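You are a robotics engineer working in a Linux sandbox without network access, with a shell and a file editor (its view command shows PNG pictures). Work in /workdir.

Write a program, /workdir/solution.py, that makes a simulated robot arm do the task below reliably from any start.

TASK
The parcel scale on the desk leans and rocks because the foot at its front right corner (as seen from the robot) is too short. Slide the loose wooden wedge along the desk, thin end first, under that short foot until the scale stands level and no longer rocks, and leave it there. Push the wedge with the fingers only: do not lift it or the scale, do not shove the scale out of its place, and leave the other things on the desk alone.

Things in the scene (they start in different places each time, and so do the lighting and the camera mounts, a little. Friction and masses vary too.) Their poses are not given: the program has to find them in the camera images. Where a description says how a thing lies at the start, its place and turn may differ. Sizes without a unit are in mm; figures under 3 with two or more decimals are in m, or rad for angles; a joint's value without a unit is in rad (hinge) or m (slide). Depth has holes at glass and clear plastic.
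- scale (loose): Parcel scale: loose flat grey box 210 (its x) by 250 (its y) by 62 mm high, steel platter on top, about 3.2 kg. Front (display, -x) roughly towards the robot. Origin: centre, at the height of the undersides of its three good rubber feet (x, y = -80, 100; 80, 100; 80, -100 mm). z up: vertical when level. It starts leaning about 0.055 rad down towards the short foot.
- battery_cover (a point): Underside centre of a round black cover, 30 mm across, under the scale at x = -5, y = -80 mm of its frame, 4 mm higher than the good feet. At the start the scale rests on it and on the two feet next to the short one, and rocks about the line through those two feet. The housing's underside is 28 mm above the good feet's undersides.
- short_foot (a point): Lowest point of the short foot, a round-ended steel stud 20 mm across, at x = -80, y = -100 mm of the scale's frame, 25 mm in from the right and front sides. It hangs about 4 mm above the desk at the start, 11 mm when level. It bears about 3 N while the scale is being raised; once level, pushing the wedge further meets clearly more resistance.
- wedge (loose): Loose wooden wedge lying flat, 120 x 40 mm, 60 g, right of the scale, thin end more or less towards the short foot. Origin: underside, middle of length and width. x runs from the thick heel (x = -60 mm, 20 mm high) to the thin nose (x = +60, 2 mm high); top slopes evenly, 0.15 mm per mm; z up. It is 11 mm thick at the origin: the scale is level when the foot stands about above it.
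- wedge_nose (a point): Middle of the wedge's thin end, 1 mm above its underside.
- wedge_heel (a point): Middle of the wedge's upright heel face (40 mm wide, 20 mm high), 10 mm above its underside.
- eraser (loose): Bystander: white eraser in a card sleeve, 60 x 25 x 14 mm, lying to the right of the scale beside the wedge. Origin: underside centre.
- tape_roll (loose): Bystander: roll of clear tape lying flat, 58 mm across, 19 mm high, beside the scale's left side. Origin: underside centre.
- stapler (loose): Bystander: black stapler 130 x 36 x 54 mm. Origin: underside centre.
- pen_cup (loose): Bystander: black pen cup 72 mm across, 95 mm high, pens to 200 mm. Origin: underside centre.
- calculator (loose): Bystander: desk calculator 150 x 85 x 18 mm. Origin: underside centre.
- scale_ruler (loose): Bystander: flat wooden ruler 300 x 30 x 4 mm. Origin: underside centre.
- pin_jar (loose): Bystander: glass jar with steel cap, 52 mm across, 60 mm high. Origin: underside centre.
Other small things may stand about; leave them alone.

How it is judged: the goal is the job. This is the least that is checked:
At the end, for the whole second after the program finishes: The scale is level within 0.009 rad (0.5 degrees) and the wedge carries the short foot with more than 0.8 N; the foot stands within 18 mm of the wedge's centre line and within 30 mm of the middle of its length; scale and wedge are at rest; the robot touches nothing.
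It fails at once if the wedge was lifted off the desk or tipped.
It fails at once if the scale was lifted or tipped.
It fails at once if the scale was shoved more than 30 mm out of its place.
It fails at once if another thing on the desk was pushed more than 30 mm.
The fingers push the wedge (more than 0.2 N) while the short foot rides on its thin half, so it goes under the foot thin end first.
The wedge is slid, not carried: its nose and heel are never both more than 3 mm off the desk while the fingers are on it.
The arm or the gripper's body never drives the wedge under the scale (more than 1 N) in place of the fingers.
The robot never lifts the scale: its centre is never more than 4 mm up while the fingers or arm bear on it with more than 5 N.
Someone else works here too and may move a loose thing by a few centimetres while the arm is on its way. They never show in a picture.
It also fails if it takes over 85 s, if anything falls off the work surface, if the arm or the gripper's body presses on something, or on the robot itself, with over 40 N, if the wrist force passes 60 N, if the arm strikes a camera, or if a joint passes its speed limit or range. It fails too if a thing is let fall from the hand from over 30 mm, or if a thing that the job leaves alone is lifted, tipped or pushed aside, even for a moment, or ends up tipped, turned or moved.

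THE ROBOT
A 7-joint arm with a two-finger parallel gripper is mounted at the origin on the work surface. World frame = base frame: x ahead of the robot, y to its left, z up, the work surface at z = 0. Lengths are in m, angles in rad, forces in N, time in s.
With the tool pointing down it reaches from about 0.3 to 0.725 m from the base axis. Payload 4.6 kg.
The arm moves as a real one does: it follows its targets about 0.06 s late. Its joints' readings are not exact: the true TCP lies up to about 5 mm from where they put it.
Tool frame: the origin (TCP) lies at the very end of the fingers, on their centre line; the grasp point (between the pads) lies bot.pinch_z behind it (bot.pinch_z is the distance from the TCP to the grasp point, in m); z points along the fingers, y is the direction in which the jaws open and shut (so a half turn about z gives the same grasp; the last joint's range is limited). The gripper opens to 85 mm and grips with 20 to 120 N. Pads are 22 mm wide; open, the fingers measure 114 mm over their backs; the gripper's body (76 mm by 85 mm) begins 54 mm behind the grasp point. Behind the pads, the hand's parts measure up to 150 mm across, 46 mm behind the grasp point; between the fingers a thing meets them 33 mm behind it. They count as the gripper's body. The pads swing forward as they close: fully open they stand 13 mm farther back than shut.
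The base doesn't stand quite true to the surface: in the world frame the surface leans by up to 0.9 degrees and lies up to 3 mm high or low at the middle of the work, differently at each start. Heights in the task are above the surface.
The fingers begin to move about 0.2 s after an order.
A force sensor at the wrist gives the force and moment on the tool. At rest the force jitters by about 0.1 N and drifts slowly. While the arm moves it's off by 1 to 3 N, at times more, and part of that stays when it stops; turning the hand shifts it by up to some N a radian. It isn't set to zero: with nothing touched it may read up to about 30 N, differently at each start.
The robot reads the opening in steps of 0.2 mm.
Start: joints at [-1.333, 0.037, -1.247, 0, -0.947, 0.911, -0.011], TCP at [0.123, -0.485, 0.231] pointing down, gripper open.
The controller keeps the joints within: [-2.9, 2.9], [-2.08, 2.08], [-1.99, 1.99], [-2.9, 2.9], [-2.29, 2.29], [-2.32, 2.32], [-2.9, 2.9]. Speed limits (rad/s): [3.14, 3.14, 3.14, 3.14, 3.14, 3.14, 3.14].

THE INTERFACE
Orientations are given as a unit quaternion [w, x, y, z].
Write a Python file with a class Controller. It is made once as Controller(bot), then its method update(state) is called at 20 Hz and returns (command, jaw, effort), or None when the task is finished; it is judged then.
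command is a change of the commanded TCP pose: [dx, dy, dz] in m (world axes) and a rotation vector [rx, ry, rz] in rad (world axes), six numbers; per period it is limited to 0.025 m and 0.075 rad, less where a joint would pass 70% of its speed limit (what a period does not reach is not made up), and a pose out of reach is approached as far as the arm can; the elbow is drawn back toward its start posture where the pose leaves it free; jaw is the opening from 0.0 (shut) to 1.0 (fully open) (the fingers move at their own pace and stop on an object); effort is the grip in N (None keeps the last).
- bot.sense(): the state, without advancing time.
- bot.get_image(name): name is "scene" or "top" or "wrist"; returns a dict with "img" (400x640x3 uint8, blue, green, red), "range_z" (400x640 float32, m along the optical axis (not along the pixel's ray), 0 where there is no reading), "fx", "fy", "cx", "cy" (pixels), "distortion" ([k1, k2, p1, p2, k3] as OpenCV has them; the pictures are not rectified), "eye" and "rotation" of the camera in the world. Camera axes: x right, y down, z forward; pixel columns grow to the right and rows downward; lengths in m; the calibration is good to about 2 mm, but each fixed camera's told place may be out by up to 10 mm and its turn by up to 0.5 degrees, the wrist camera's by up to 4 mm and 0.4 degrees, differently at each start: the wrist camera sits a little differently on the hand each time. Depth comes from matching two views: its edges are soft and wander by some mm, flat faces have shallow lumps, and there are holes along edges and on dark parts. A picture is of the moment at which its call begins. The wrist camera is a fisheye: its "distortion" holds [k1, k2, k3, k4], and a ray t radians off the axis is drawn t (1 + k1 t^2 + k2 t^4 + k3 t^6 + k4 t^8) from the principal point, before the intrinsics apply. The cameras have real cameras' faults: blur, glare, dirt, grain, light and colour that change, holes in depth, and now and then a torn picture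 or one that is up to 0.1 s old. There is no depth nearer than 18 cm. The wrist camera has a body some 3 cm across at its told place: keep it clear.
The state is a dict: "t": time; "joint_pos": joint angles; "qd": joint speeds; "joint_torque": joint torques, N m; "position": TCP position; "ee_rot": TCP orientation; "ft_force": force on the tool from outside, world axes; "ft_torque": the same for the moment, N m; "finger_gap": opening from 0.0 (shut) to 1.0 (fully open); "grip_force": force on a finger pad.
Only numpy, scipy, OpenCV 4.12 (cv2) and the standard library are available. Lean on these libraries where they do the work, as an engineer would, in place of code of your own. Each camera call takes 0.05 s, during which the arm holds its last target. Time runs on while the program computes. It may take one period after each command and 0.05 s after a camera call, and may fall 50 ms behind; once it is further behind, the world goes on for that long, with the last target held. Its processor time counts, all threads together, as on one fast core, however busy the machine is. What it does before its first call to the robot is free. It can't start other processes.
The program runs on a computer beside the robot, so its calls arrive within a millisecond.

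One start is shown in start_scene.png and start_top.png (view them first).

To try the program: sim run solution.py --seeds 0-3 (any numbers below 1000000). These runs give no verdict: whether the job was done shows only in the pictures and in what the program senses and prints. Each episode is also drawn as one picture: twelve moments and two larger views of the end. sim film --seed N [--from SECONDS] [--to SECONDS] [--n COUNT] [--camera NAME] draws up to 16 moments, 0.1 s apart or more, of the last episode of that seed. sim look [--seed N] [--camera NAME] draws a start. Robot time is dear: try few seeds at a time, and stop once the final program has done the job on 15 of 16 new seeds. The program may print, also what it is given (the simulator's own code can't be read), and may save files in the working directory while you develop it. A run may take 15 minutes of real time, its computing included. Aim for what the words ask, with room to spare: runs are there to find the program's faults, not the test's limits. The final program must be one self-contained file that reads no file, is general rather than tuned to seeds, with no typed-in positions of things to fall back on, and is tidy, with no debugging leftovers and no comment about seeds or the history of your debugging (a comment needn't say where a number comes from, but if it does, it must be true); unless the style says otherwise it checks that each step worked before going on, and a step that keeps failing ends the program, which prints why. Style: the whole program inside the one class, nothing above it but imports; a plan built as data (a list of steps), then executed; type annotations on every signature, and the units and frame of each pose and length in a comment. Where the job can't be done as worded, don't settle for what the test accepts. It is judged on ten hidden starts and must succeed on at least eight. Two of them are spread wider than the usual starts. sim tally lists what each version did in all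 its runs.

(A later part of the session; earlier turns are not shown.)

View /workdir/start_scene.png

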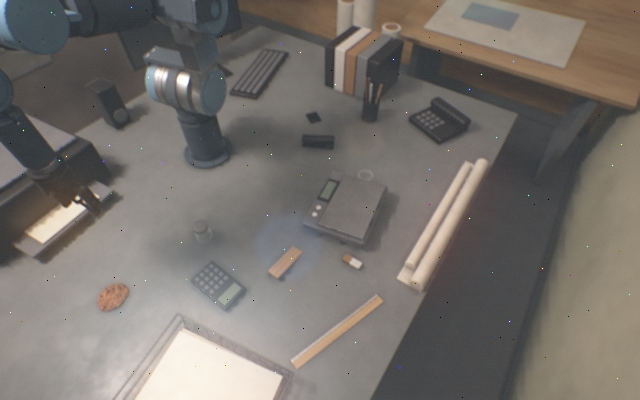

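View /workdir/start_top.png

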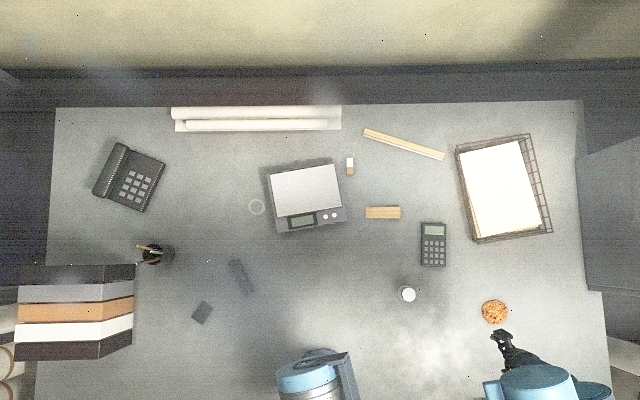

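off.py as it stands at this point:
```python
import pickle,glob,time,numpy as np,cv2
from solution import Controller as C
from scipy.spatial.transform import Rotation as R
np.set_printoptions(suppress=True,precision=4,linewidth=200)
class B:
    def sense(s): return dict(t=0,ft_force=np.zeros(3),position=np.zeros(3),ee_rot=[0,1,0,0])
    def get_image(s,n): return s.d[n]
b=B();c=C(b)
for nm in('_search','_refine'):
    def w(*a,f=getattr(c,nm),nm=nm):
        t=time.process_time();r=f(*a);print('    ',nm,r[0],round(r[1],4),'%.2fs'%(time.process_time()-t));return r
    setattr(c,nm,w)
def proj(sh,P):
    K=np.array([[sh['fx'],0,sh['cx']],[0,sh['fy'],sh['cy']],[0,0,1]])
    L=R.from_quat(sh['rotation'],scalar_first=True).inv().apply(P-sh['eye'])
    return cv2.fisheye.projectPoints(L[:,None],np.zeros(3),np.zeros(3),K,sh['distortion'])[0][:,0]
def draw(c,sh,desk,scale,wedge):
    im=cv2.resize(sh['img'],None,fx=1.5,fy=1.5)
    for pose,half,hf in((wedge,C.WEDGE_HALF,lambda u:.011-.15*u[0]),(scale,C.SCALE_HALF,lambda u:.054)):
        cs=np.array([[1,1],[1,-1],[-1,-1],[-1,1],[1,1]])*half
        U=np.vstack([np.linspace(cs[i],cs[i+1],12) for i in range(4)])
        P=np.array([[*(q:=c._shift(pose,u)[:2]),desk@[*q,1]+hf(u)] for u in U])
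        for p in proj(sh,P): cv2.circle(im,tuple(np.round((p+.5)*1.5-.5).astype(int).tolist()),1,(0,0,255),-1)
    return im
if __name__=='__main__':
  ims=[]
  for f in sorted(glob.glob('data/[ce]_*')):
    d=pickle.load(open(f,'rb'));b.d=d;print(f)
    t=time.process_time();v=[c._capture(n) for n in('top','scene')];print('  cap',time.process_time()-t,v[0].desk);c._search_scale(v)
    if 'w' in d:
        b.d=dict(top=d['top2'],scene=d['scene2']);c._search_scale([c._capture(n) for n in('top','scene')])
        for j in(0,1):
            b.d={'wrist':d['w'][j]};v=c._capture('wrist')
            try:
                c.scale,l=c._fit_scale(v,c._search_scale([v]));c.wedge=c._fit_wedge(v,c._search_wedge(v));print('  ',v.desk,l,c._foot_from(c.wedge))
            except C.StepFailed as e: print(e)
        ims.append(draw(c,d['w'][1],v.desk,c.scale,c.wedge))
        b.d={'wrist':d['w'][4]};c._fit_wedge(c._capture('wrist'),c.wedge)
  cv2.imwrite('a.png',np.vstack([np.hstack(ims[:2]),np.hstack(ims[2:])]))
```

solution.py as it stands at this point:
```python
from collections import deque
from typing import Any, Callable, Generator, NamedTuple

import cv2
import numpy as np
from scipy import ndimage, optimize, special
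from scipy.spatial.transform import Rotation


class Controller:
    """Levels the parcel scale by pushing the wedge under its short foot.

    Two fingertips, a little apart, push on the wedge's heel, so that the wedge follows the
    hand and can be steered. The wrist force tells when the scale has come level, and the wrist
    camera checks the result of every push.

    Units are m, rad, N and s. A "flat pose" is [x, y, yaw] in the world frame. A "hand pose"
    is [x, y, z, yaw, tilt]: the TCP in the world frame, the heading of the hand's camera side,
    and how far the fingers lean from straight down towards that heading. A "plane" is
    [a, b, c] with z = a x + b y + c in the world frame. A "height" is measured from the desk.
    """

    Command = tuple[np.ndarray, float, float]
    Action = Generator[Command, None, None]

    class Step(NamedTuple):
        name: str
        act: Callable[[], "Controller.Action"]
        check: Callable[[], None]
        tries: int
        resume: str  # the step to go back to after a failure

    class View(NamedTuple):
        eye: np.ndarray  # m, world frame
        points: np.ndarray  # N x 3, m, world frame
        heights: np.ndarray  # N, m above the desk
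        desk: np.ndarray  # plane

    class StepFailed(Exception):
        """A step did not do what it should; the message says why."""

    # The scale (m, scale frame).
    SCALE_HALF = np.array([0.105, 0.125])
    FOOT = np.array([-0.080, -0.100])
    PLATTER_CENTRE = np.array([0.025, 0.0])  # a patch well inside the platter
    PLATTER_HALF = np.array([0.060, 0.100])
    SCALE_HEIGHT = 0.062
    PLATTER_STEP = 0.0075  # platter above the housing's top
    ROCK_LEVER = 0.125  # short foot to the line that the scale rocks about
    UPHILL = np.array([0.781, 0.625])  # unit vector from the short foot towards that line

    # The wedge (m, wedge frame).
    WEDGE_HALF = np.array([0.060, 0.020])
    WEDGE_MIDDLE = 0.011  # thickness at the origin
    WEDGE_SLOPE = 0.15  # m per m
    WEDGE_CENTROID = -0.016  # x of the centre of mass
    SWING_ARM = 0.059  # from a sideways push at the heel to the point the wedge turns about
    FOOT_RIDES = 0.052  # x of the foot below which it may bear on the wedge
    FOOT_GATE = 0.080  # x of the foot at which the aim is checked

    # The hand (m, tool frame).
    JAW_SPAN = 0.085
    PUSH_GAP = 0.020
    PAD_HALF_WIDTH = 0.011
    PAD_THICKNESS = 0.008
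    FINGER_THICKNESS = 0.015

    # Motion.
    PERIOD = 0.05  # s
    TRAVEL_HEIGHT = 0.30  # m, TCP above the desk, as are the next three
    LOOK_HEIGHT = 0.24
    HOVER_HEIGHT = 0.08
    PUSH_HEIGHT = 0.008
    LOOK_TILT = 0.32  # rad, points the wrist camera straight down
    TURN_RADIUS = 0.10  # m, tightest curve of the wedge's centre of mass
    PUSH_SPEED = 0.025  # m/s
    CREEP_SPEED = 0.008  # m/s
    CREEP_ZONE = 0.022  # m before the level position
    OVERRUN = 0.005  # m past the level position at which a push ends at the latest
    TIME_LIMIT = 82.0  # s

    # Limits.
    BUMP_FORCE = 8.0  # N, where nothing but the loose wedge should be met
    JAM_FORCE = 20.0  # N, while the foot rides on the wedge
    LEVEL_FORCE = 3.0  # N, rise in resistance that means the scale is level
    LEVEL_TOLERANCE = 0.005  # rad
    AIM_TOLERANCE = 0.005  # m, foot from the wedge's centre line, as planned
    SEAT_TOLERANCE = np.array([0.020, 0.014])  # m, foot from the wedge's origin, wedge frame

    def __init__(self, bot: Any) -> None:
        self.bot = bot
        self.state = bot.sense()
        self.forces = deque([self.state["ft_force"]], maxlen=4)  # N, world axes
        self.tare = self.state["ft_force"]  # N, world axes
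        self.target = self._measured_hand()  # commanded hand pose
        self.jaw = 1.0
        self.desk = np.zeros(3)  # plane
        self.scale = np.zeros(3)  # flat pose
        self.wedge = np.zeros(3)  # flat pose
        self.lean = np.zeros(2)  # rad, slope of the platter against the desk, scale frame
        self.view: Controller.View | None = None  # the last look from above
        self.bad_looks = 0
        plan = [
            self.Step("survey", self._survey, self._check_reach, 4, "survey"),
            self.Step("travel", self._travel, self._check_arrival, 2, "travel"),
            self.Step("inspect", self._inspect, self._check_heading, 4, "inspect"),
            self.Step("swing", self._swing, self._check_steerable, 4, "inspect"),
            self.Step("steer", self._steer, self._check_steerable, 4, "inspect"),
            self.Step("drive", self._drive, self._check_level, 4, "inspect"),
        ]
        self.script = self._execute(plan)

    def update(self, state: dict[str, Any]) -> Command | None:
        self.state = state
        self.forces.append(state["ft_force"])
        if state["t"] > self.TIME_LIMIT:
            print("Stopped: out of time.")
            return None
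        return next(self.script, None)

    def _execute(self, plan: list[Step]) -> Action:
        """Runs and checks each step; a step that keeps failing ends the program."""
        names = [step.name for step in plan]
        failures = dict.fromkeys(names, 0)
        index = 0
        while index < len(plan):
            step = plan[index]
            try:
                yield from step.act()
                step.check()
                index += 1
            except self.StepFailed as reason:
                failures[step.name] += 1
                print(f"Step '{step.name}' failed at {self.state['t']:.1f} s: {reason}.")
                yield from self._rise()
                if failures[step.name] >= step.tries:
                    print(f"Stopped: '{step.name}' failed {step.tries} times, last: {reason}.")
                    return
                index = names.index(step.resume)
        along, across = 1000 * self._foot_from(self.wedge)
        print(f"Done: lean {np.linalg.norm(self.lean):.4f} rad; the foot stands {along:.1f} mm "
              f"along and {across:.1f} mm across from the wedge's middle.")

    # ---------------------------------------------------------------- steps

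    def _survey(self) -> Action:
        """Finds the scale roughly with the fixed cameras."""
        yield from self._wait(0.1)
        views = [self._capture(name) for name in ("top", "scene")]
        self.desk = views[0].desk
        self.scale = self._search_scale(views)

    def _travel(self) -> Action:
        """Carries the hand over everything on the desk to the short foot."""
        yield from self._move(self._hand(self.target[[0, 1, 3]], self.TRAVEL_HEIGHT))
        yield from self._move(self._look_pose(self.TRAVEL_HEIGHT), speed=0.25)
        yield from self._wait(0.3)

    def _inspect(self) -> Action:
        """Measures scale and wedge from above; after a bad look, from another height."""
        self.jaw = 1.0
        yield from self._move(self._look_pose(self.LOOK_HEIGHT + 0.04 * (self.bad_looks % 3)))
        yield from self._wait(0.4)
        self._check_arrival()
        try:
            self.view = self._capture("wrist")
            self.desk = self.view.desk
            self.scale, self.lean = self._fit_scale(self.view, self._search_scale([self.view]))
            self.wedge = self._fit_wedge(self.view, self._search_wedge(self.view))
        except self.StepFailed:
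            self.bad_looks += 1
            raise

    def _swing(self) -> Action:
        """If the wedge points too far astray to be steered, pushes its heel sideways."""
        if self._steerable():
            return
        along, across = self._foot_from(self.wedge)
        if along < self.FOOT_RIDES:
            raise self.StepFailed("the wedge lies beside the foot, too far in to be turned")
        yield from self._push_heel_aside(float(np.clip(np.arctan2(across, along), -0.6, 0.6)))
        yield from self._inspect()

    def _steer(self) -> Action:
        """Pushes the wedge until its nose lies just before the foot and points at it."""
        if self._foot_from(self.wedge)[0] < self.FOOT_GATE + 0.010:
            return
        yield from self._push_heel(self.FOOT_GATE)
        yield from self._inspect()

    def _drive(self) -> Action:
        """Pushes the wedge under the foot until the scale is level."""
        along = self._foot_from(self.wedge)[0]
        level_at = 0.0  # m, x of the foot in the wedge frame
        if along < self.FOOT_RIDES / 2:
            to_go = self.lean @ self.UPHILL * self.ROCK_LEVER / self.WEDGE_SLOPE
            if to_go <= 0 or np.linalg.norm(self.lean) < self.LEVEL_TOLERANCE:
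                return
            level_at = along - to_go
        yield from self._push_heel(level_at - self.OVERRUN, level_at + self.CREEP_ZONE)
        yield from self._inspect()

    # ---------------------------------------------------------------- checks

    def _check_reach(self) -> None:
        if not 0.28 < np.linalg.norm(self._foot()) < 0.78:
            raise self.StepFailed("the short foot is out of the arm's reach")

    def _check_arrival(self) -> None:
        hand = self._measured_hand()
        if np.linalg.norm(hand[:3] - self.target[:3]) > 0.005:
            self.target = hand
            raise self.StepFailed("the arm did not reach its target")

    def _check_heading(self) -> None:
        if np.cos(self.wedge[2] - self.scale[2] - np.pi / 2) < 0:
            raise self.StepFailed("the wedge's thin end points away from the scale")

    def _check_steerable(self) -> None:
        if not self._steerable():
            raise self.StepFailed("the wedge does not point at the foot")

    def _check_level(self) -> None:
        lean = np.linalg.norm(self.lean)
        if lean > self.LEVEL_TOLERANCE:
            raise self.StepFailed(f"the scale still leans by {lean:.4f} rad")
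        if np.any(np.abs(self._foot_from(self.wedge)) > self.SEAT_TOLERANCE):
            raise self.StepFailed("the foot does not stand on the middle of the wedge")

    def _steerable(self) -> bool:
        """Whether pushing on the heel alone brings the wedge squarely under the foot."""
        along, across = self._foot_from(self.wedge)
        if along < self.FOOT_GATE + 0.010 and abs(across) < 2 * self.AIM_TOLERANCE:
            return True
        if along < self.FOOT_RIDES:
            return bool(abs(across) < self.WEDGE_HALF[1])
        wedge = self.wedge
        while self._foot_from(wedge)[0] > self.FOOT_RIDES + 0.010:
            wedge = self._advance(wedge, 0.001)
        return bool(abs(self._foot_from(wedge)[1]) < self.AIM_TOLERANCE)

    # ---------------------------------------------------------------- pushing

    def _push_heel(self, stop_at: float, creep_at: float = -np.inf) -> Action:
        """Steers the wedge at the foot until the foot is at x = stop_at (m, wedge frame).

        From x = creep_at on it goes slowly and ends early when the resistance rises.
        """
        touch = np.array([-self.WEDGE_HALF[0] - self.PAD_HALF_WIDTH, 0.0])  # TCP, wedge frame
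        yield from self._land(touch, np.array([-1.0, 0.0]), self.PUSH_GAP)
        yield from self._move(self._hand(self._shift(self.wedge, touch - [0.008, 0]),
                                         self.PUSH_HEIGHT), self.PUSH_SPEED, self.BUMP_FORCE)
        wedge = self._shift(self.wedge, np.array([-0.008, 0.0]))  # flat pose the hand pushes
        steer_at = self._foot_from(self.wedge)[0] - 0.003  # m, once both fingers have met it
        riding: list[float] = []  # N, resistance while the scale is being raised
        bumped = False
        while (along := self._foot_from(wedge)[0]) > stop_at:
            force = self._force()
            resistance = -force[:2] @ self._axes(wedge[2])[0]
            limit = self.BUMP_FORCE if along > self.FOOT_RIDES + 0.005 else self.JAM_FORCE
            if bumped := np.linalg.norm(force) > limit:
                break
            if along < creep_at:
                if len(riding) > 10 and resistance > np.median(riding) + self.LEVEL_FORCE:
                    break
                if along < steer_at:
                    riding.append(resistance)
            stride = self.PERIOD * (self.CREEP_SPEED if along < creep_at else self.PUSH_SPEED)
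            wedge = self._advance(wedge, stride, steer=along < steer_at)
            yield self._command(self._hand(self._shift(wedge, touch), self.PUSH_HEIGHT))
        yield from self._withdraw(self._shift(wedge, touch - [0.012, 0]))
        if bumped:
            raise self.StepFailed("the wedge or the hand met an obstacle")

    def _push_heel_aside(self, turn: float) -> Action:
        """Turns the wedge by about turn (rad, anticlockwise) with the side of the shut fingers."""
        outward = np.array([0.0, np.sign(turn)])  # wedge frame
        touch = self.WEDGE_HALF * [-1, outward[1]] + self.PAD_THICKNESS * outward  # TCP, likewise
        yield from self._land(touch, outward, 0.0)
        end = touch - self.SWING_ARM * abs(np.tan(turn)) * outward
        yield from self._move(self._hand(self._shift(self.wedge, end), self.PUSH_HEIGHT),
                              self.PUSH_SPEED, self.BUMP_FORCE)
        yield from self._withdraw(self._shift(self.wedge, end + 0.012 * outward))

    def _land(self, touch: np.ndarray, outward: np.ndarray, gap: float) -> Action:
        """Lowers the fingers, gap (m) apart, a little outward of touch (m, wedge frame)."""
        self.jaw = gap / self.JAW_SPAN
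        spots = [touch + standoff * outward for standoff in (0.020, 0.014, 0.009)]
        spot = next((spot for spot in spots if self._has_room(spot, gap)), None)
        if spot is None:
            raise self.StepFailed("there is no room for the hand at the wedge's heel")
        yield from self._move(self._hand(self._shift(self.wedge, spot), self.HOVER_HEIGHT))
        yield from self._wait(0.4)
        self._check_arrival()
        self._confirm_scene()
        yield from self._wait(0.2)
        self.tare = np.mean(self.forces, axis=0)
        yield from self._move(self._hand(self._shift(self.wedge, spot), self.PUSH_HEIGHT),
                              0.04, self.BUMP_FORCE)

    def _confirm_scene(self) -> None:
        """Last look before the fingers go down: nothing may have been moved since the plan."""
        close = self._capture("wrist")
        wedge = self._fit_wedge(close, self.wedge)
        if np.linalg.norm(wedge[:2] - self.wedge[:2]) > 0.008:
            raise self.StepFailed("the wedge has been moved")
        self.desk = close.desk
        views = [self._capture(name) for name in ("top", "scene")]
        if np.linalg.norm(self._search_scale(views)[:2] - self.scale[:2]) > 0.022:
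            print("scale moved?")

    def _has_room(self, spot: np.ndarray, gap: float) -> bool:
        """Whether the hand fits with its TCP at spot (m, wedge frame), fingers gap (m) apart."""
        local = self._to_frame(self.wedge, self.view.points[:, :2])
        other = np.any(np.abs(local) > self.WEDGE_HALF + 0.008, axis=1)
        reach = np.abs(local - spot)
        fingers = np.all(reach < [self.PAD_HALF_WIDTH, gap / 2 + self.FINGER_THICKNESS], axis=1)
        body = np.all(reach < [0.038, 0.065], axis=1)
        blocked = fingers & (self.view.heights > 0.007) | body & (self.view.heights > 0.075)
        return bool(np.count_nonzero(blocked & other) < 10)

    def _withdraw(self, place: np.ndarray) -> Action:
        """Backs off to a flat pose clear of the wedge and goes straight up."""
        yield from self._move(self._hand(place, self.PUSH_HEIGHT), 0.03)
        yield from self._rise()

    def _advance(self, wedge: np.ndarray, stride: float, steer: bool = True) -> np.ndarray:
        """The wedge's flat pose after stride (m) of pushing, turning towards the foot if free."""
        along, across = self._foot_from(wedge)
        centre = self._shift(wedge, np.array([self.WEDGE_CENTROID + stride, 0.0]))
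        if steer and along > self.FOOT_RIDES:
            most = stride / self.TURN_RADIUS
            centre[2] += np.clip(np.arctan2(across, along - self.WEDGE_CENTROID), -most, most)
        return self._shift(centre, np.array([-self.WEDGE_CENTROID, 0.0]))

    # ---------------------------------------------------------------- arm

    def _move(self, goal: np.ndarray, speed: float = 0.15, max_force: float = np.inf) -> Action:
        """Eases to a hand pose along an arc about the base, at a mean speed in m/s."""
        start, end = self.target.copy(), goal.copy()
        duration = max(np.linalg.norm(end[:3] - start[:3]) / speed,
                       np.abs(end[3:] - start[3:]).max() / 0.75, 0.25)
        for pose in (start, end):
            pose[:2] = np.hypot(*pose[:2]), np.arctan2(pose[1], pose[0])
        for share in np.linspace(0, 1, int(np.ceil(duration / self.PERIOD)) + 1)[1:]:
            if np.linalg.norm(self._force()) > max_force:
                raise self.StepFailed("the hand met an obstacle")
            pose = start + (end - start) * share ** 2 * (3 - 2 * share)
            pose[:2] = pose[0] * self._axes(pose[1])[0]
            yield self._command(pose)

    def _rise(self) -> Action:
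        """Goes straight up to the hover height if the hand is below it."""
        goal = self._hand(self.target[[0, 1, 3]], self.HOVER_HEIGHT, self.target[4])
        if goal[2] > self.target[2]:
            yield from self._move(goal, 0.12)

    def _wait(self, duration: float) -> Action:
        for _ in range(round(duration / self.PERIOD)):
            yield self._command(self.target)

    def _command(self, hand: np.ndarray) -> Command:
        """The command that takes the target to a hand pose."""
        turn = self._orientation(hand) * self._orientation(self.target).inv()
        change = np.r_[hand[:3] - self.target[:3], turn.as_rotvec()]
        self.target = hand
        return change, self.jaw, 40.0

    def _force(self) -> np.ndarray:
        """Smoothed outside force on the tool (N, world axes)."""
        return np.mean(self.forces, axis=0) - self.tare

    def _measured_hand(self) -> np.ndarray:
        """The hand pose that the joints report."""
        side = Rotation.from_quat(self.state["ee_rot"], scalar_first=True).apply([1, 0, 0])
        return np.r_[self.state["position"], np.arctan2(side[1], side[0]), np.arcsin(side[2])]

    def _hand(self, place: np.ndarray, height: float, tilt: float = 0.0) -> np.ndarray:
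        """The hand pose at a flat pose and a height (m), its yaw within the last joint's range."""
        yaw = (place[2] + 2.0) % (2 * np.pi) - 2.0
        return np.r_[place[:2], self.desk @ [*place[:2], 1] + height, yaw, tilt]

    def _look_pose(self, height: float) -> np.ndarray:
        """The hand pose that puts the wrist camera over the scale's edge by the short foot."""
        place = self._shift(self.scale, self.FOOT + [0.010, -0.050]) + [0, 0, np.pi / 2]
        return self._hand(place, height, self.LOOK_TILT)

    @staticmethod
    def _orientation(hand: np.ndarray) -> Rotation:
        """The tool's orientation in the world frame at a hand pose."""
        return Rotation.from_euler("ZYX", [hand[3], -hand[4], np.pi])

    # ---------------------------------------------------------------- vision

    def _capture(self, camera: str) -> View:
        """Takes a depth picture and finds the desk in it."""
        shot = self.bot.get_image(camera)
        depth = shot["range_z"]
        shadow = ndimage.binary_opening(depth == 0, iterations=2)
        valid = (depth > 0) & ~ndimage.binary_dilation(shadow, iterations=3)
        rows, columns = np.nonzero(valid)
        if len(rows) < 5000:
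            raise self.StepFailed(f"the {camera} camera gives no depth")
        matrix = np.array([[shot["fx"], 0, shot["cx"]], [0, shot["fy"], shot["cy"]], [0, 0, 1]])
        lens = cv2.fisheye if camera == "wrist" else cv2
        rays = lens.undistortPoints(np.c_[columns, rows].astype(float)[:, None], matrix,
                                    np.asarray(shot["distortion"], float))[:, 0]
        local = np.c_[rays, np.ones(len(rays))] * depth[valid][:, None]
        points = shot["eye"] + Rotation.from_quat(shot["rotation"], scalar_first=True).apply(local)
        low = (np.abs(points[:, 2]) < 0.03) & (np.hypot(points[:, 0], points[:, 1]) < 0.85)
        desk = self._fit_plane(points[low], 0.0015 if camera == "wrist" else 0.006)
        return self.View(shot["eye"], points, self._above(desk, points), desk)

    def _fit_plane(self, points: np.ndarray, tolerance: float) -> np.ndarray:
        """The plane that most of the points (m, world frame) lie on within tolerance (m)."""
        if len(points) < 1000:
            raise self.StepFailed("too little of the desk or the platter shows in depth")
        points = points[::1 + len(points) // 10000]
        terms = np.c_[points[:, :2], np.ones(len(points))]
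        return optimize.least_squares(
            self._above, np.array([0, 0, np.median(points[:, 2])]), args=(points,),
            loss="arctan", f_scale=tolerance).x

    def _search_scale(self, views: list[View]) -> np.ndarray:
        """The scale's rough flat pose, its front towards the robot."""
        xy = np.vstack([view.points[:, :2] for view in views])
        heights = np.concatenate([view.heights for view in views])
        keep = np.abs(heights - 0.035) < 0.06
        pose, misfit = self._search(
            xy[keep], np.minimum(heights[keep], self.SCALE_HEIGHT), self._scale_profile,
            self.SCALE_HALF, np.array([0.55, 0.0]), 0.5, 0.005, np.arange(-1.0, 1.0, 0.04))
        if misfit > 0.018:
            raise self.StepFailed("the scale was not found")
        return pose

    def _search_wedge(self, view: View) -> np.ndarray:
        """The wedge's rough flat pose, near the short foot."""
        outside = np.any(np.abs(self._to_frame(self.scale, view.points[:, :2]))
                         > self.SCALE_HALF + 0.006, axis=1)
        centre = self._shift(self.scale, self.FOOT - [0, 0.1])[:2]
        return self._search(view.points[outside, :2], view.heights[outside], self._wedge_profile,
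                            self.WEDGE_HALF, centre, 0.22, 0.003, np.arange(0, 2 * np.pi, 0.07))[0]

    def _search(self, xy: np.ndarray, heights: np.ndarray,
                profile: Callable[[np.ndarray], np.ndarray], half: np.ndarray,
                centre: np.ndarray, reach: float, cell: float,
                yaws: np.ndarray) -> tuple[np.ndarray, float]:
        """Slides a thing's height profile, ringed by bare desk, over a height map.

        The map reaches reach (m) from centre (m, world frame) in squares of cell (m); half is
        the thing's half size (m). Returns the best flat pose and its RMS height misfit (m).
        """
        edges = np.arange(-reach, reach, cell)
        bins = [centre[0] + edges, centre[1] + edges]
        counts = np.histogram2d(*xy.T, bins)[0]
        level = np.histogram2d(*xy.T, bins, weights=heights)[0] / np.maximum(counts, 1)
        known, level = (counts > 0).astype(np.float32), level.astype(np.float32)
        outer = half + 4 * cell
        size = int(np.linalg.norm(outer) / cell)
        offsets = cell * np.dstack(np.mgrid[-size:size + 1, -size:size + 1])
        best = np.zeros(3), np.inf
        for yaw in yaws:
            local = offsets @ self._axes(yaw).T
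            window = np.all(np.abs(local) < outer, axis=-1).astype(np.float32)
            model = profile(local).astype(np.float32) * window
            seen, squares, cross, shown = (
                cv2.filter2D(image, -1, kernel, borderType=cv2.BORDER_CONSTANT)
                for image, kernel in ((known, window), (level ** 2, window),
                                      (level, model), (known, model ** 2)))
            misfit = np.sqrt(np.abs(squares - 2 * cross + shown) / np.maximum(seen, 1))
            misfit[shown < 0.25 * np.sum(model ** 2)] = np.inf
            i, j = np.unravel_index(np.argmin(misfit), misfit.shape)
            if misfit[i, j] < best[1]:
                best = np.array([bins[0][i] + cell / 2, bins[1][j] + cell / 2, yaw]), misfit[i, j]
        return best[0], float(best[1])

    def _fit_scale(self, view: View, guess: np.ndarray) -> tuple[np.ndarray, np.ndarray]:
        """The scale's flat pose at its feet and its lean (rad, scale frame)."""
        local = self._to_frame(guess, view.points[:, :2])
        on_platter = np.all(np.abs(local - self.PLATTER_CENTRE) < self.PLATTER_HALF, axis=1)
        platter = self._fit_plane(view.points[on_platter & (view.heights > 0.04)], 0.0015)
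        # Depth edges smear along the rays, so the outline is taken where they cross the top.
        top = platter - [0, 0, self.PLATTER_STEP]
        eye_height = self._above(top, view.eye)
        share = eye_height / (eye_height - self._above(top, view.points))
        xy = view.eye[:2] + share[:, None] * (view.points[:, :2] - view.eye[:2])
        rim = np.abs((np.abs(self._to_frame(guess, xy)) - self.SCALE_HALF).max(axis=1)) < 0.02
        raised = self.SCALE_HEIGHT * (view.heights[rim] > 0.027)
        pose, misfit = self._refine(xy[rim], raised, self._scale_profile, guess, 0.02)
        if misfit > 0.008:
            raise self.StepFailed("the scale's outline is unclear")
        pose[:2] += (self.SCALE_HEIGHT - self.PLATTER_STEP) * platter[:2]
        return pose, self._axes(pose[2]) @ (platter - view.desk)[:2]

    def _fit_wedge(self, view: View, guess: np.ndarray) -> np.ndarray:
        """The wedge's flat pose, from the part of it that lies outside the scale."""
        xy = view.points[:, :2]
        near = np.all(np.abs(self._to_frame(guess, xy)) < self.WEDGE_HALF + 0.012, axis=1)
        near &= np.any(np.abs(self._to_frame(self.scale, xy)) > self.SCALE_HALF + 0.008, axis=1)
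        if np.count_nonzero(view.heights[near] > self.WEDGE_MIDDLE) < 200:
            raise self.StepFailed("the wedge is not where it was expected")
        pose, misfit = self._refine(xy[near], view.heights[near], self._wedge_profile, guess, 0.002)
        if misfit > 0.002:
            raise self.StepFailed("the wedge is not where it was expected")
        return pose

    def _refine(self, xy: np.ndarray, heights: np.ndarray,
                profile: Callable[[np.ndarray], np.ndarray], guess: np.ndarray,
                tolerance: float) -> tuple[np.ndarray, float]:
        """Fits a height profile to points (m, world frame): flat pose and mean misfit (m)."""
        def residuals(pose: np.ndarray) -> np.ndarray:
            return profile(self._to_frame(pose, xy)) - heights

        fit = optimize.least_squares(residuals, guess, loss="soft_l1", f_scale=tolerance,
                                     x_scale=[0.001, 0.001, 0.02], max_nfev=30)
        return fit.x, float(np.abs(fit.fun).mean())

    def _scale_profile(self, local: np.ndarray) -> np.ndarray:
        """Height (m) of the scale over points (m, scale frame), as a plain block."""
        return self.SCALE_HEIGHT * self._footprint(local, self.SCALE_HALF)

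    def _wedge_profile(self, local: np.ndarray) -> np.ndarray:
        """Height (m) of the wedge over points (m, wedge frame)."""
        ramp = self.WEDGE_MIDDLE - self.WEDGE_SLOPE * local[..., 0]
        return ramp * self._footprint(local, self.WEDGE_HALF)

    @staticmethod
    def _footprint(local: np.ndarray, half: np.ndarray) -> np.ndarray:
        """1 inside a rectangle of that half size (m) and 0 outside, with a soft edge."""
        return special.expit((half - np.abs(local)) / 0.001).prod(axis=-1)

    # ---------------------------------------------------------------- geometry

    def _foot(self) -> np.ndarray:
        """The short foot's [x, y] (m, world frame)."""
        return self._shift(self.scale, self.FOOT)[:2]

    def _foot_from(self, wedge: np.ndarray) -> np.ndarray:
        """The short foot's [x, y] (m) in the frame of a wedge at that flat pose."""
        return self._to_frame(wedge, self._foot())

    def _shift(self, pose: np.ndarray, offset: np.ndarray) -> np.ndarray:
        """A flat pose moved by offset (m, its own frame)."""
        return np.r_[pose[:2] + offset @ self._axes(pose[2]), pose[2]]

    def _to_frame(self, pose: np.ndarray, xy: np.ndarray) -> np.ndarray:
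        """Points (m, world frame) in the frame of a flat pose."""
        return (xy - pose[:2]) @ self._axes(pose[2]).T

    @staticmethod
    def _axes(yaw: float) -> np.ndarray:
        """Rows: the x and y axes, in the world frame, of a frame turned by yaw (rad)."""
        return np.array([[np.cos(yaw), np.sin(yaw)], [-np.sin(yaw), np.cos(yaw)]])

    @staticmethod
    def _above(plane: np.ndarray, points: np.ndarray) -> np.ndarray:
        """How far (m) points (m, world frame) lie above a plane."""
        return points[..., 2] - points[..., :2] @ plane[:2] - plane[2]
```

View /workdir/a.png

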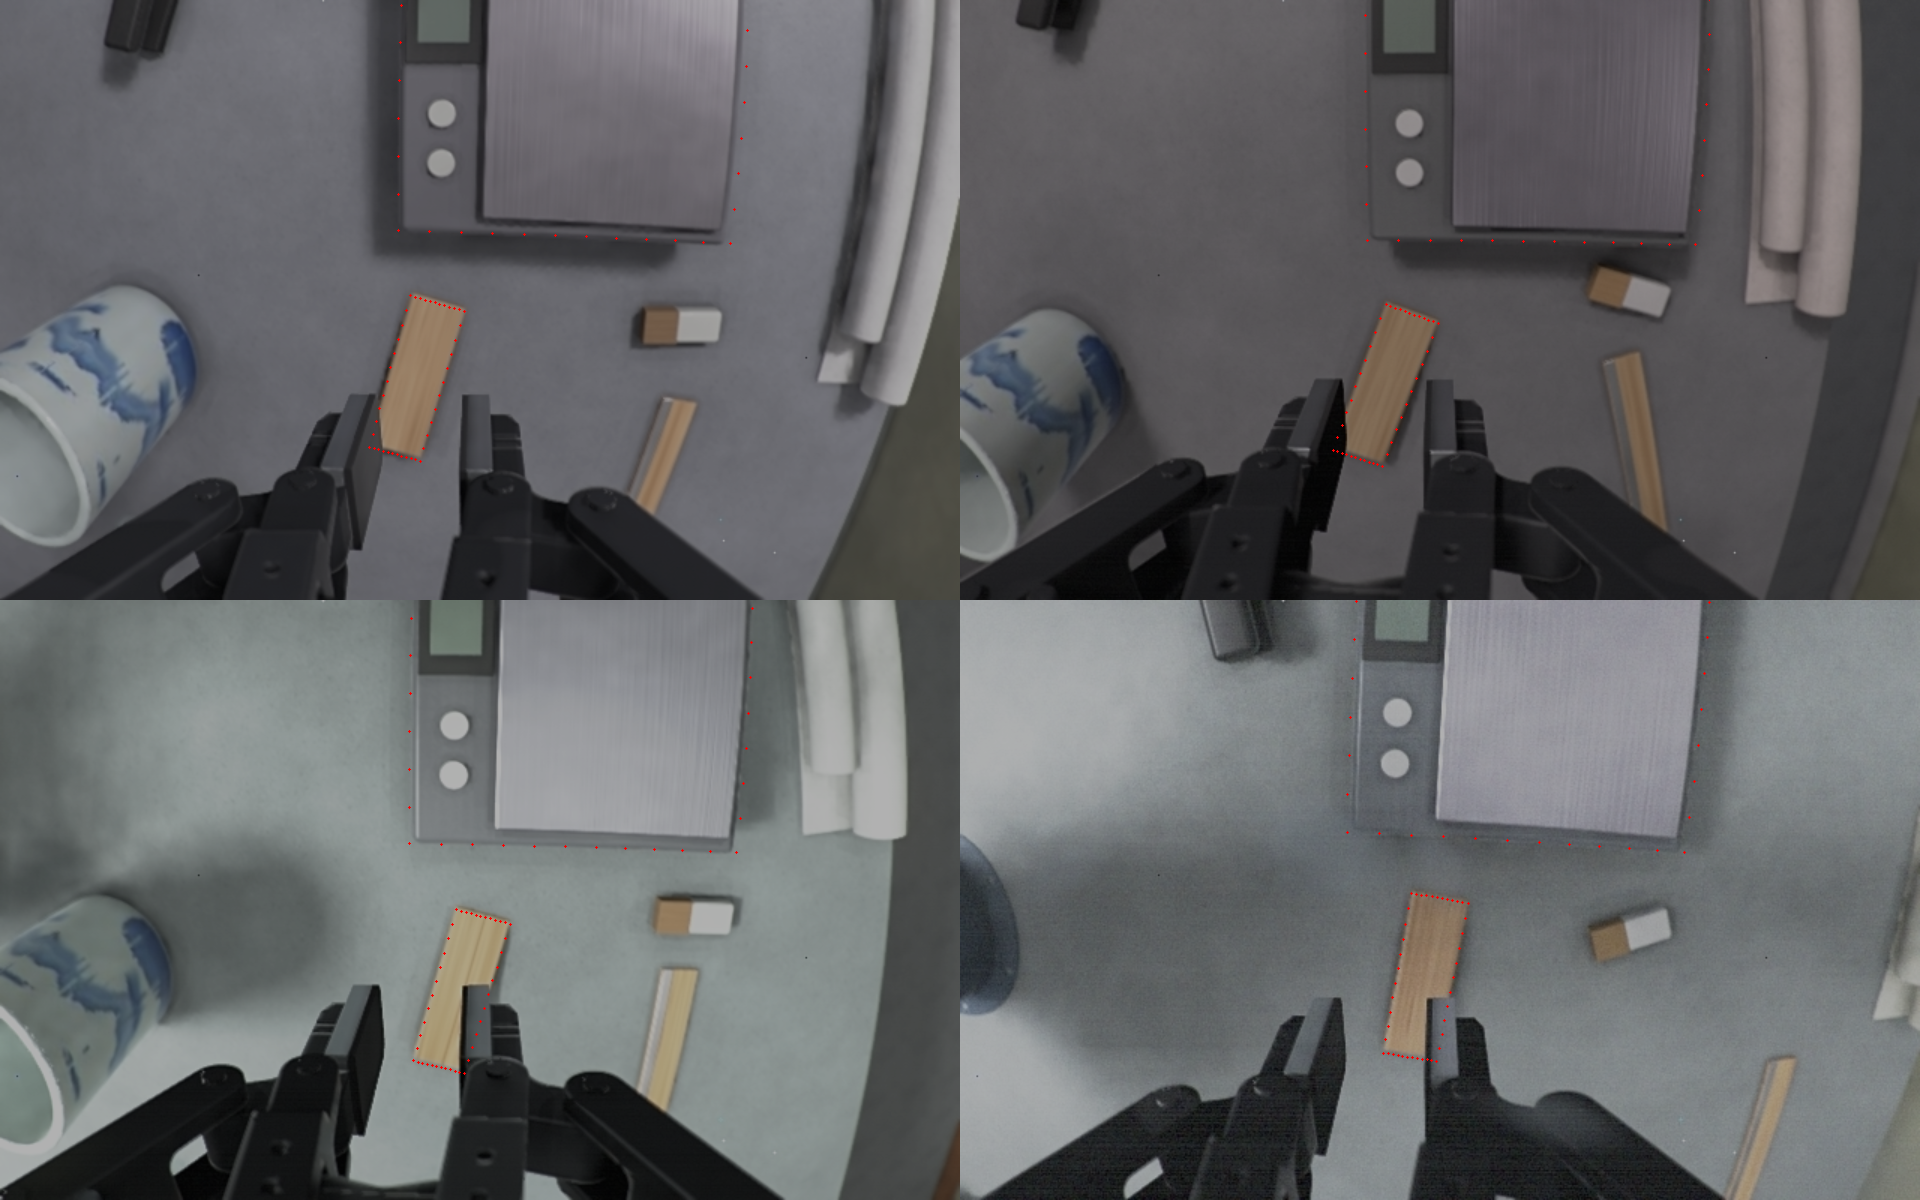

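```bash
cd /workdir; cat > ed.py <<'E'
import re
s=open('solution.py').read()
def rep(a,b):
    global s
    assert s.count(a)==1,(s.count(a),a)
    s=s.replace(a,b)
E
cat > p1.py <<'E'
exec(open('ed.py').read())
rep('''        self.wedge = np.zeros(3)  # flat pose
''','''        self.scale_afar = np.zeros(3)  # flat pose, as the fixed cameras last saw it
        self.wedge = np.zeros(3)  # flat pose
''')
rep('self._inspect, self._check_heading, 4','self._inspect, self._check_reach, 4')
rep('''    def _check_heading(self) -> None:
        if np.cos(self.wedge[2] - self.scale[2] - np.pi / 2) < 0:
            raise self.StepFailed("the wedge's thin end points away from the scale")

''','')
rep('''        self.scale = self._search_scale(views)

''','''        self.scale, misfit = self._search_scale(views, None)
        self.scale_afar = self.scale
        if misfit > self.SCALE_MISFIT:
            raise self.StepFailed("the scale was not found")

''')
rep('''            self.scale, self.lean = self._fit_scale(self.view, self._search_scale([self.view]))
''','''            rough, _ = self._search_scale([self.view], self.scale)
            self.scale, self.lean = self._fit_scale(self.view, rough)
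''')
rep('''        if np.linalg.norm(self._search_scale(views)[:2] - self.scale[:2]) > 0.022:
            print("scale moved?")
''','''        scale, misfit = self._search_scale(views, self.scale_afar)
        if misfit < self.SCALE_MISFIT and np.linalg.norm((scale - self.scale_afar)[:2]) > 0.012:
            self.scale_afar = scale
            raise self.StepFailed("the scale has been moved")
''')
rep('''    AIM_TOL'''+'''ERANCE = ''','''    SCALE_MISFIT = 0.018  # m, RMS height misfit above which the scale counts as not seen
    AIM_TOLERANCE = ''')
a=s.index('    def _search_scale');b=s.index('    def _search_wedge')
s=s[:a]+'''    def _search_scale(self, views: list[View], near: np.ndarray | None) -> tuple[np.ndarray, float]:
        """The scale's rough flat pose and RMS misfit (m), near a flat pose or anywhere ahead."""
        xy = np.vstack([view.points[:, :2] for view in views])
        heights = np.concatenate([view.heights for view in views])
        keep = np.abs(heights - 0.035) < 0.06
        if near is None:
            centre, reach, yaws = np.array([0.55, 0.0]), 0.55, np.arange(-1.0, 1.0, 0.05)
        else:
            centre, reach, yaws = near[:2], 0.25, near[2] + np.linspace(-0.4, 0.4, 17)
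        return self._search(xy[keep], np.minimum(heights[keep], self.SCALE_HEIGHT),
                            self._scale_profile, self.SCALE_HALF, centre, reach, 0.005, yaws)

'''+s[b:]
rep('''        return self._search(view.points[outside, :2], view.heights[outside], self._wedge_profile,
                            self.WEDGE_HALF, centre, 0.22, 0.003, np.arange(0, 2 * np.pi, 0.07))[0]
''','''        yaws = self.scale[2] + np.pi / 2 + np.arange(-1.4, 1.4, 0.07)
        return self._search(view.points[outside, :2], view.heights[outside], self._wedge_profile,
                            self.WEDGE_HALF, centre, 0.22, 0.003, yaws)[0]
''')
rep('''        # Depth edges smear along the rays, so the outline is taken where they cross the top.
        top = platter - [0, 0, self.PLATTER_STEP]
        eye_height = self._above(top, view.eye)
        share = eye_height / (eye_height - self._above(top, view.points))
        xy = view.eye[:2] + share[:, None] * (view.points[:, :2] - view.eye[:2])
''','''        xy = self._project(view, platter - [0, 0, self.PLATTER_STEP])
''')
rep('''        xy = view.points[:, :2]
        near = np.all(np.abs(self._to_frame(guess, xy)) < self.WEDGE_HALF + 0.012, axis=1)
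        near &= np.any(np.abs(self._to_frame(self.scale, xy)) > self.SCALE_HALF + 0.008, axis=1)
''','''        slope = -self.WEDGE_SLOPE * self._axes(guess[2])[0]
        xy = self._project(view, view.desk + np.r_[slope, self.WEDGE_MIDDLE - slope @ guess[:2]])
        near = np.all(np.abs(self._to_frame(guess, xy)) < self.WEDGE_HALF + 0.012, axis=1)
        near &= np.any(np.abs(self._to_frame(self.scale, xy)) > self.SCALE_HALF + 0.010, axis=1)
''')
rep('''    def _refine(self''','''    def _project(self, view: View, plane: np.ndarray) -> np.ndarray:
        """Where each point's ray crosses a plane ([x, y] in m, world frame).

        Depth edges smear along the rays; on the plane of a thing's top its outline stays true.
        """
        eye_height = self._above(plane, view.eye)
        share = eye_height / (eye_height - self._above(plane, view.points))
        return view.eye[:2] + share[:, None] * (view.points[:, :2] - view.eye[:2])

    def _refine(self''')
rep('''            return profile(self._to_frame(pose, xy)) - heights

''','''            return profile(self._to_frame(pose, xy[::stride])) - heights[::stride]

        if len(xy) < 500:
            raise self.StepFailed("too little of the scale or the wedge shows in depth")
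        stride = 1 + len(xy) // 5000
''')
rep('''        terms = np.c_[points[:, :2], np.ones(len(points))]
''','')
open('solution.py','w').write(s)
E
python3 p1.py
sed -i 's/c._search_scale(v)/c._search_scale(v,None)/; s/c._search_scale(\[c._capture(n) for n in(.top.,.scene.)\])/c.scale=c._search_scale([c._capture(n) for n in("top","scene")],None)[0]/; s/c._search_scale(\[v\])/c._search_scale([v],c.scale)[0]/' off.py; python3 off.py | tail -52
cat > hook.py <<'E'

import pickle,time as _t,os
_Base=Controller
class _Bot:
    def __init__(s,b): s.b=b; s.shots=[]
    def sense(s): return s.b.sense()
    def get_image(s,n):
        r=s.b.get_image(n); s.shots.append((n,r)); return r
class Controller(_Base):
    def __init__(s,bot):
        np.set_printoptions(suppress=True,precision=4,linewidth=200)
        s.log=[];s.looks=[];s.tag='';super().__init__(_Bot(bot))
    def update(s,st):
        r=super().update(st)
        s.log.append((st['t'],s.tag,st['position'],st['ft_force']-s.tare,s.target.copy(),s.wedge.copy(),s._foot()))
        if r is None:
            fn='data/r_%d.pkl'%_t.time_ns();print('t',round(st['t'],1),fn)
            pickle.dump(dict(log=s.log,looks=s.looks,shots=s.bot.shots),open(fn,'wb'))
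        return r
    def _inspect(s):
        yield from super()._inspect()
        s.looks.append((len(s.bot.shots)-1,s.desk,s.scale,s.wedge))
        print('look %.1f'%s.state['t'],'scale',s.scale,'rel',round(s.wedge[2]-s.scale[2]-np.pi/2,3),'foot',s._foot_from(s.wedge),'lean',s.lean)
    def _push_heel(s,*a):
        s.tag='push%d'%len(s.looks); yield from super()._push_heel(*a); s.tag=''
    def _push_heel_aside(s,a):
        print('swing',a);s.tag='swing%d'%len(s.looks); yield from super()._push_heel_aside(a); s.tag=''
E
cat solution.py hook.py > dev.py; sim run dev.py --seeds 3-4
```

```text
   [ 0.0028 -0.0027 -0.0039] [0.0399 0.032 ] [0.145  0.0199]
     _search [ 0.6101  0.142  -0.0064] 0.0098 0.30s
     _refine [0.6051 0.148  0.0427] 0.0025 0.05s
     _search [ 0.5185 -0.1041  1.3335] 0.0015 0.37s
     _refine [ 0.5188 -0.0995  1.3425] 0.0008 0.02s
   [ 0.0027 -0.0027 -0.0038] [0.0392 0.032 ] [0.145  0.0204]
     _refine [ 0.5216 -0.0969  1.3485] 0.0007 0.11s
data/e_1799217376521357083.pkl
  cap 0.35809263899999877 [-0.0004  0.0132 -0.0039]
     _search [ 0.6875  0.1125 -0.1   ] 0.0107 0.87s
     _search [ 0.6875  0.1125 -0.05  ] 0.011 0.79s
     _search [ 0.69   0.105 -0.1  ] 0.0098 0.23s
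     _refine [ 0.6849  0.112  -0.0905] 0.0027 0.04s
     _search [ 0.5626 -0.1255  1.1303] 0.0022 0.31s
     _refine [ 0.5635 -0.1218  1.1046] 0.0009 0.02s
   [-0.0089  0.0086  0.001 ] [0.0416 0.0315] [0.1437 0.0335]
     _search [ 0.6893  0.1064 -0.0905] 0.0095 0.28s
     _refine [ 0.6849  0.1117 -0.0909] 0.0028 0.04s
     _search [ 0.5625 -0.1257  1.1299] 0.0018 0.30s
     _refine [ 0.5636 -0.1212  1.1061] 0.0008 0.01s
   [-0.0087  0.0087  0.001 ] [0.0419 0.0313] [0.1429 0.033 ]
     _refine [ 0.5662 -0.1204  1.1192] 0.0007 0.11s
data/e_1799217376789531390.pkl
  cap 0.3620572280000012 [-0.0112 -0.0027  0.0011]
     _search [ 0.6825  0.0725 -0.15  ] 0.0109 0.82s
     _search [ 0.6825  0.0725 -0.15  ] 0.011 0.85s
     _search [ 0.69  0.06 -0.2 ] 0.0098 0.31s
     _refine [ 0.6846  0.0647 -0.1795] 0.0025 0.05s
     _search [ 0.5689 -0.1674  1.1113] 0.0015 0.33s
     _refine [ 0.5701 -0.1631  1.1346] 0.0008 0.02s
   [-0.0201 -0.008   0.0084] [0.0383 0.0322] [0.1391 0.0436]
     _search [ 0.6884  0.0581 -0.1795] 0.0096 0.29s
     _refine [ 0.6842  0.0648 -0.1755] 0.0026 0.05s
     _search [ 0.5694 -0.1678  1.1153] 0.0017 0.35s
     _refine [ 0.5699 -0.1636  1.1312] 0.0008 0.02s
   [-0.0202 -0.0081  0.0085] [0.0396 0.0315] [0.1392 0.044 ]
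     _refine [ 0.5723 -0.1619  1.137 ] 0.0006 0.18s
data/e_1799217377899388476.pkl
  cap 0.3224190519999972 [-0.0098 -0.0036  0.0169]
     _search [0.4925 0.2075 0.    ] 0.0104 0.87s
     _search [0.4925 0.2075 0.    ] 0.011 0.90s
     _search [ 0.495  0.2   -0.05 ] 0.0094 0.29s
     _refine [ 0.4924  0.2042 -0.0432] 0.0028 0.05s
     _search [ 0.4294 -0.0323  1.3875] 0.0015 0.35s
     _refine [ 0.4287 -0.0289  1.397 ] 0.0007 0.02s
   [-0.0214 -0.0049  0.0158] [0.0402 0.0319] [0.1326 0.043 ]
     _search [ 0.496   0.1981 -0.0432] 0.0098 0.30s
     _refine [ 0.4928  0.2043 -0.0477] 0.0028 0.05s
     _search [ 0.429  -0.0318  1.3831] 0.0014 0.36s
     _refine [ 0.4284 -0.0288  1.3977] 0.0008 0.02s
   [-0.0213 -0.0049  0.0158] [0.041  0.0317] [0.133  0.0427]
     _refine [ 0.4305 -0.0271  1.3854] 0.0007 0.10s
seed 3: ran (31.64 s, 1.49 s of it while the program computed)
  peaks (forces smoothed over 0.04 s; joint_speed as a share of its limit): {'wrist_N': 6.22, 'joint_speed': 0.22}
  printed:
    look 6.1 scale [0.6064 0.1495 0.0492] rel -0.269 foot [0.1429 0.0188] lean [0.0403 0.0318]
    look 17.1 scale [0.6063 0.1496 0.0491] rel -0.146 foot [0.0812 0.0006] lean [0.0401 0.0318]
    look 30.0 scale [0.6055 0.1492 0.0501] rel -0.12 foot [0.0019 0.0001] lean [0.0007 0.0001]
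    Done: lean 0.0007 rad; the foot stands 1.9 mm along and 0.1 mm across from the wedge's middle.
    t 30.0 data/r_1799217788371270461.pkl
seed 4: ran (30.89 s, 1.64 s of it while the program computed)
  peaks (forces smoothed over 0.04 s; joint_speed as a share of its limit): {'wrist_N': 7.34, 'joint_speed': 0.22}
  printed:
    look 5.9 scale [ 0.6845  0.0674 -0.1728] rel -0.252 foot [0.1382 0.0423] lean [0.0396 0.0316]
    look 16.8 scale [ 0.6845  0.0672 -0.1749] rel 0.061 foot [ 0.0789 -0.0006] lean [0.0391 0.0314]
    look 29.2 scale [ 0.6843  0.0669 -0.1707] rel 0.048 foot [0.003  0.0004] lean [0.0008 0.0007]
    Done: lean 0.0010 rad; the foot stands 3.0 mm along and 0.4 mm across from the wedge's middle.
    t 29.2 data/r_1799217788709797364.pkl
seed 3 drawn, picture: /workdir/pics/film_10_3.png
seed 4 drawn, picture: /workdir/pics/film_10_4.png
2 run
```

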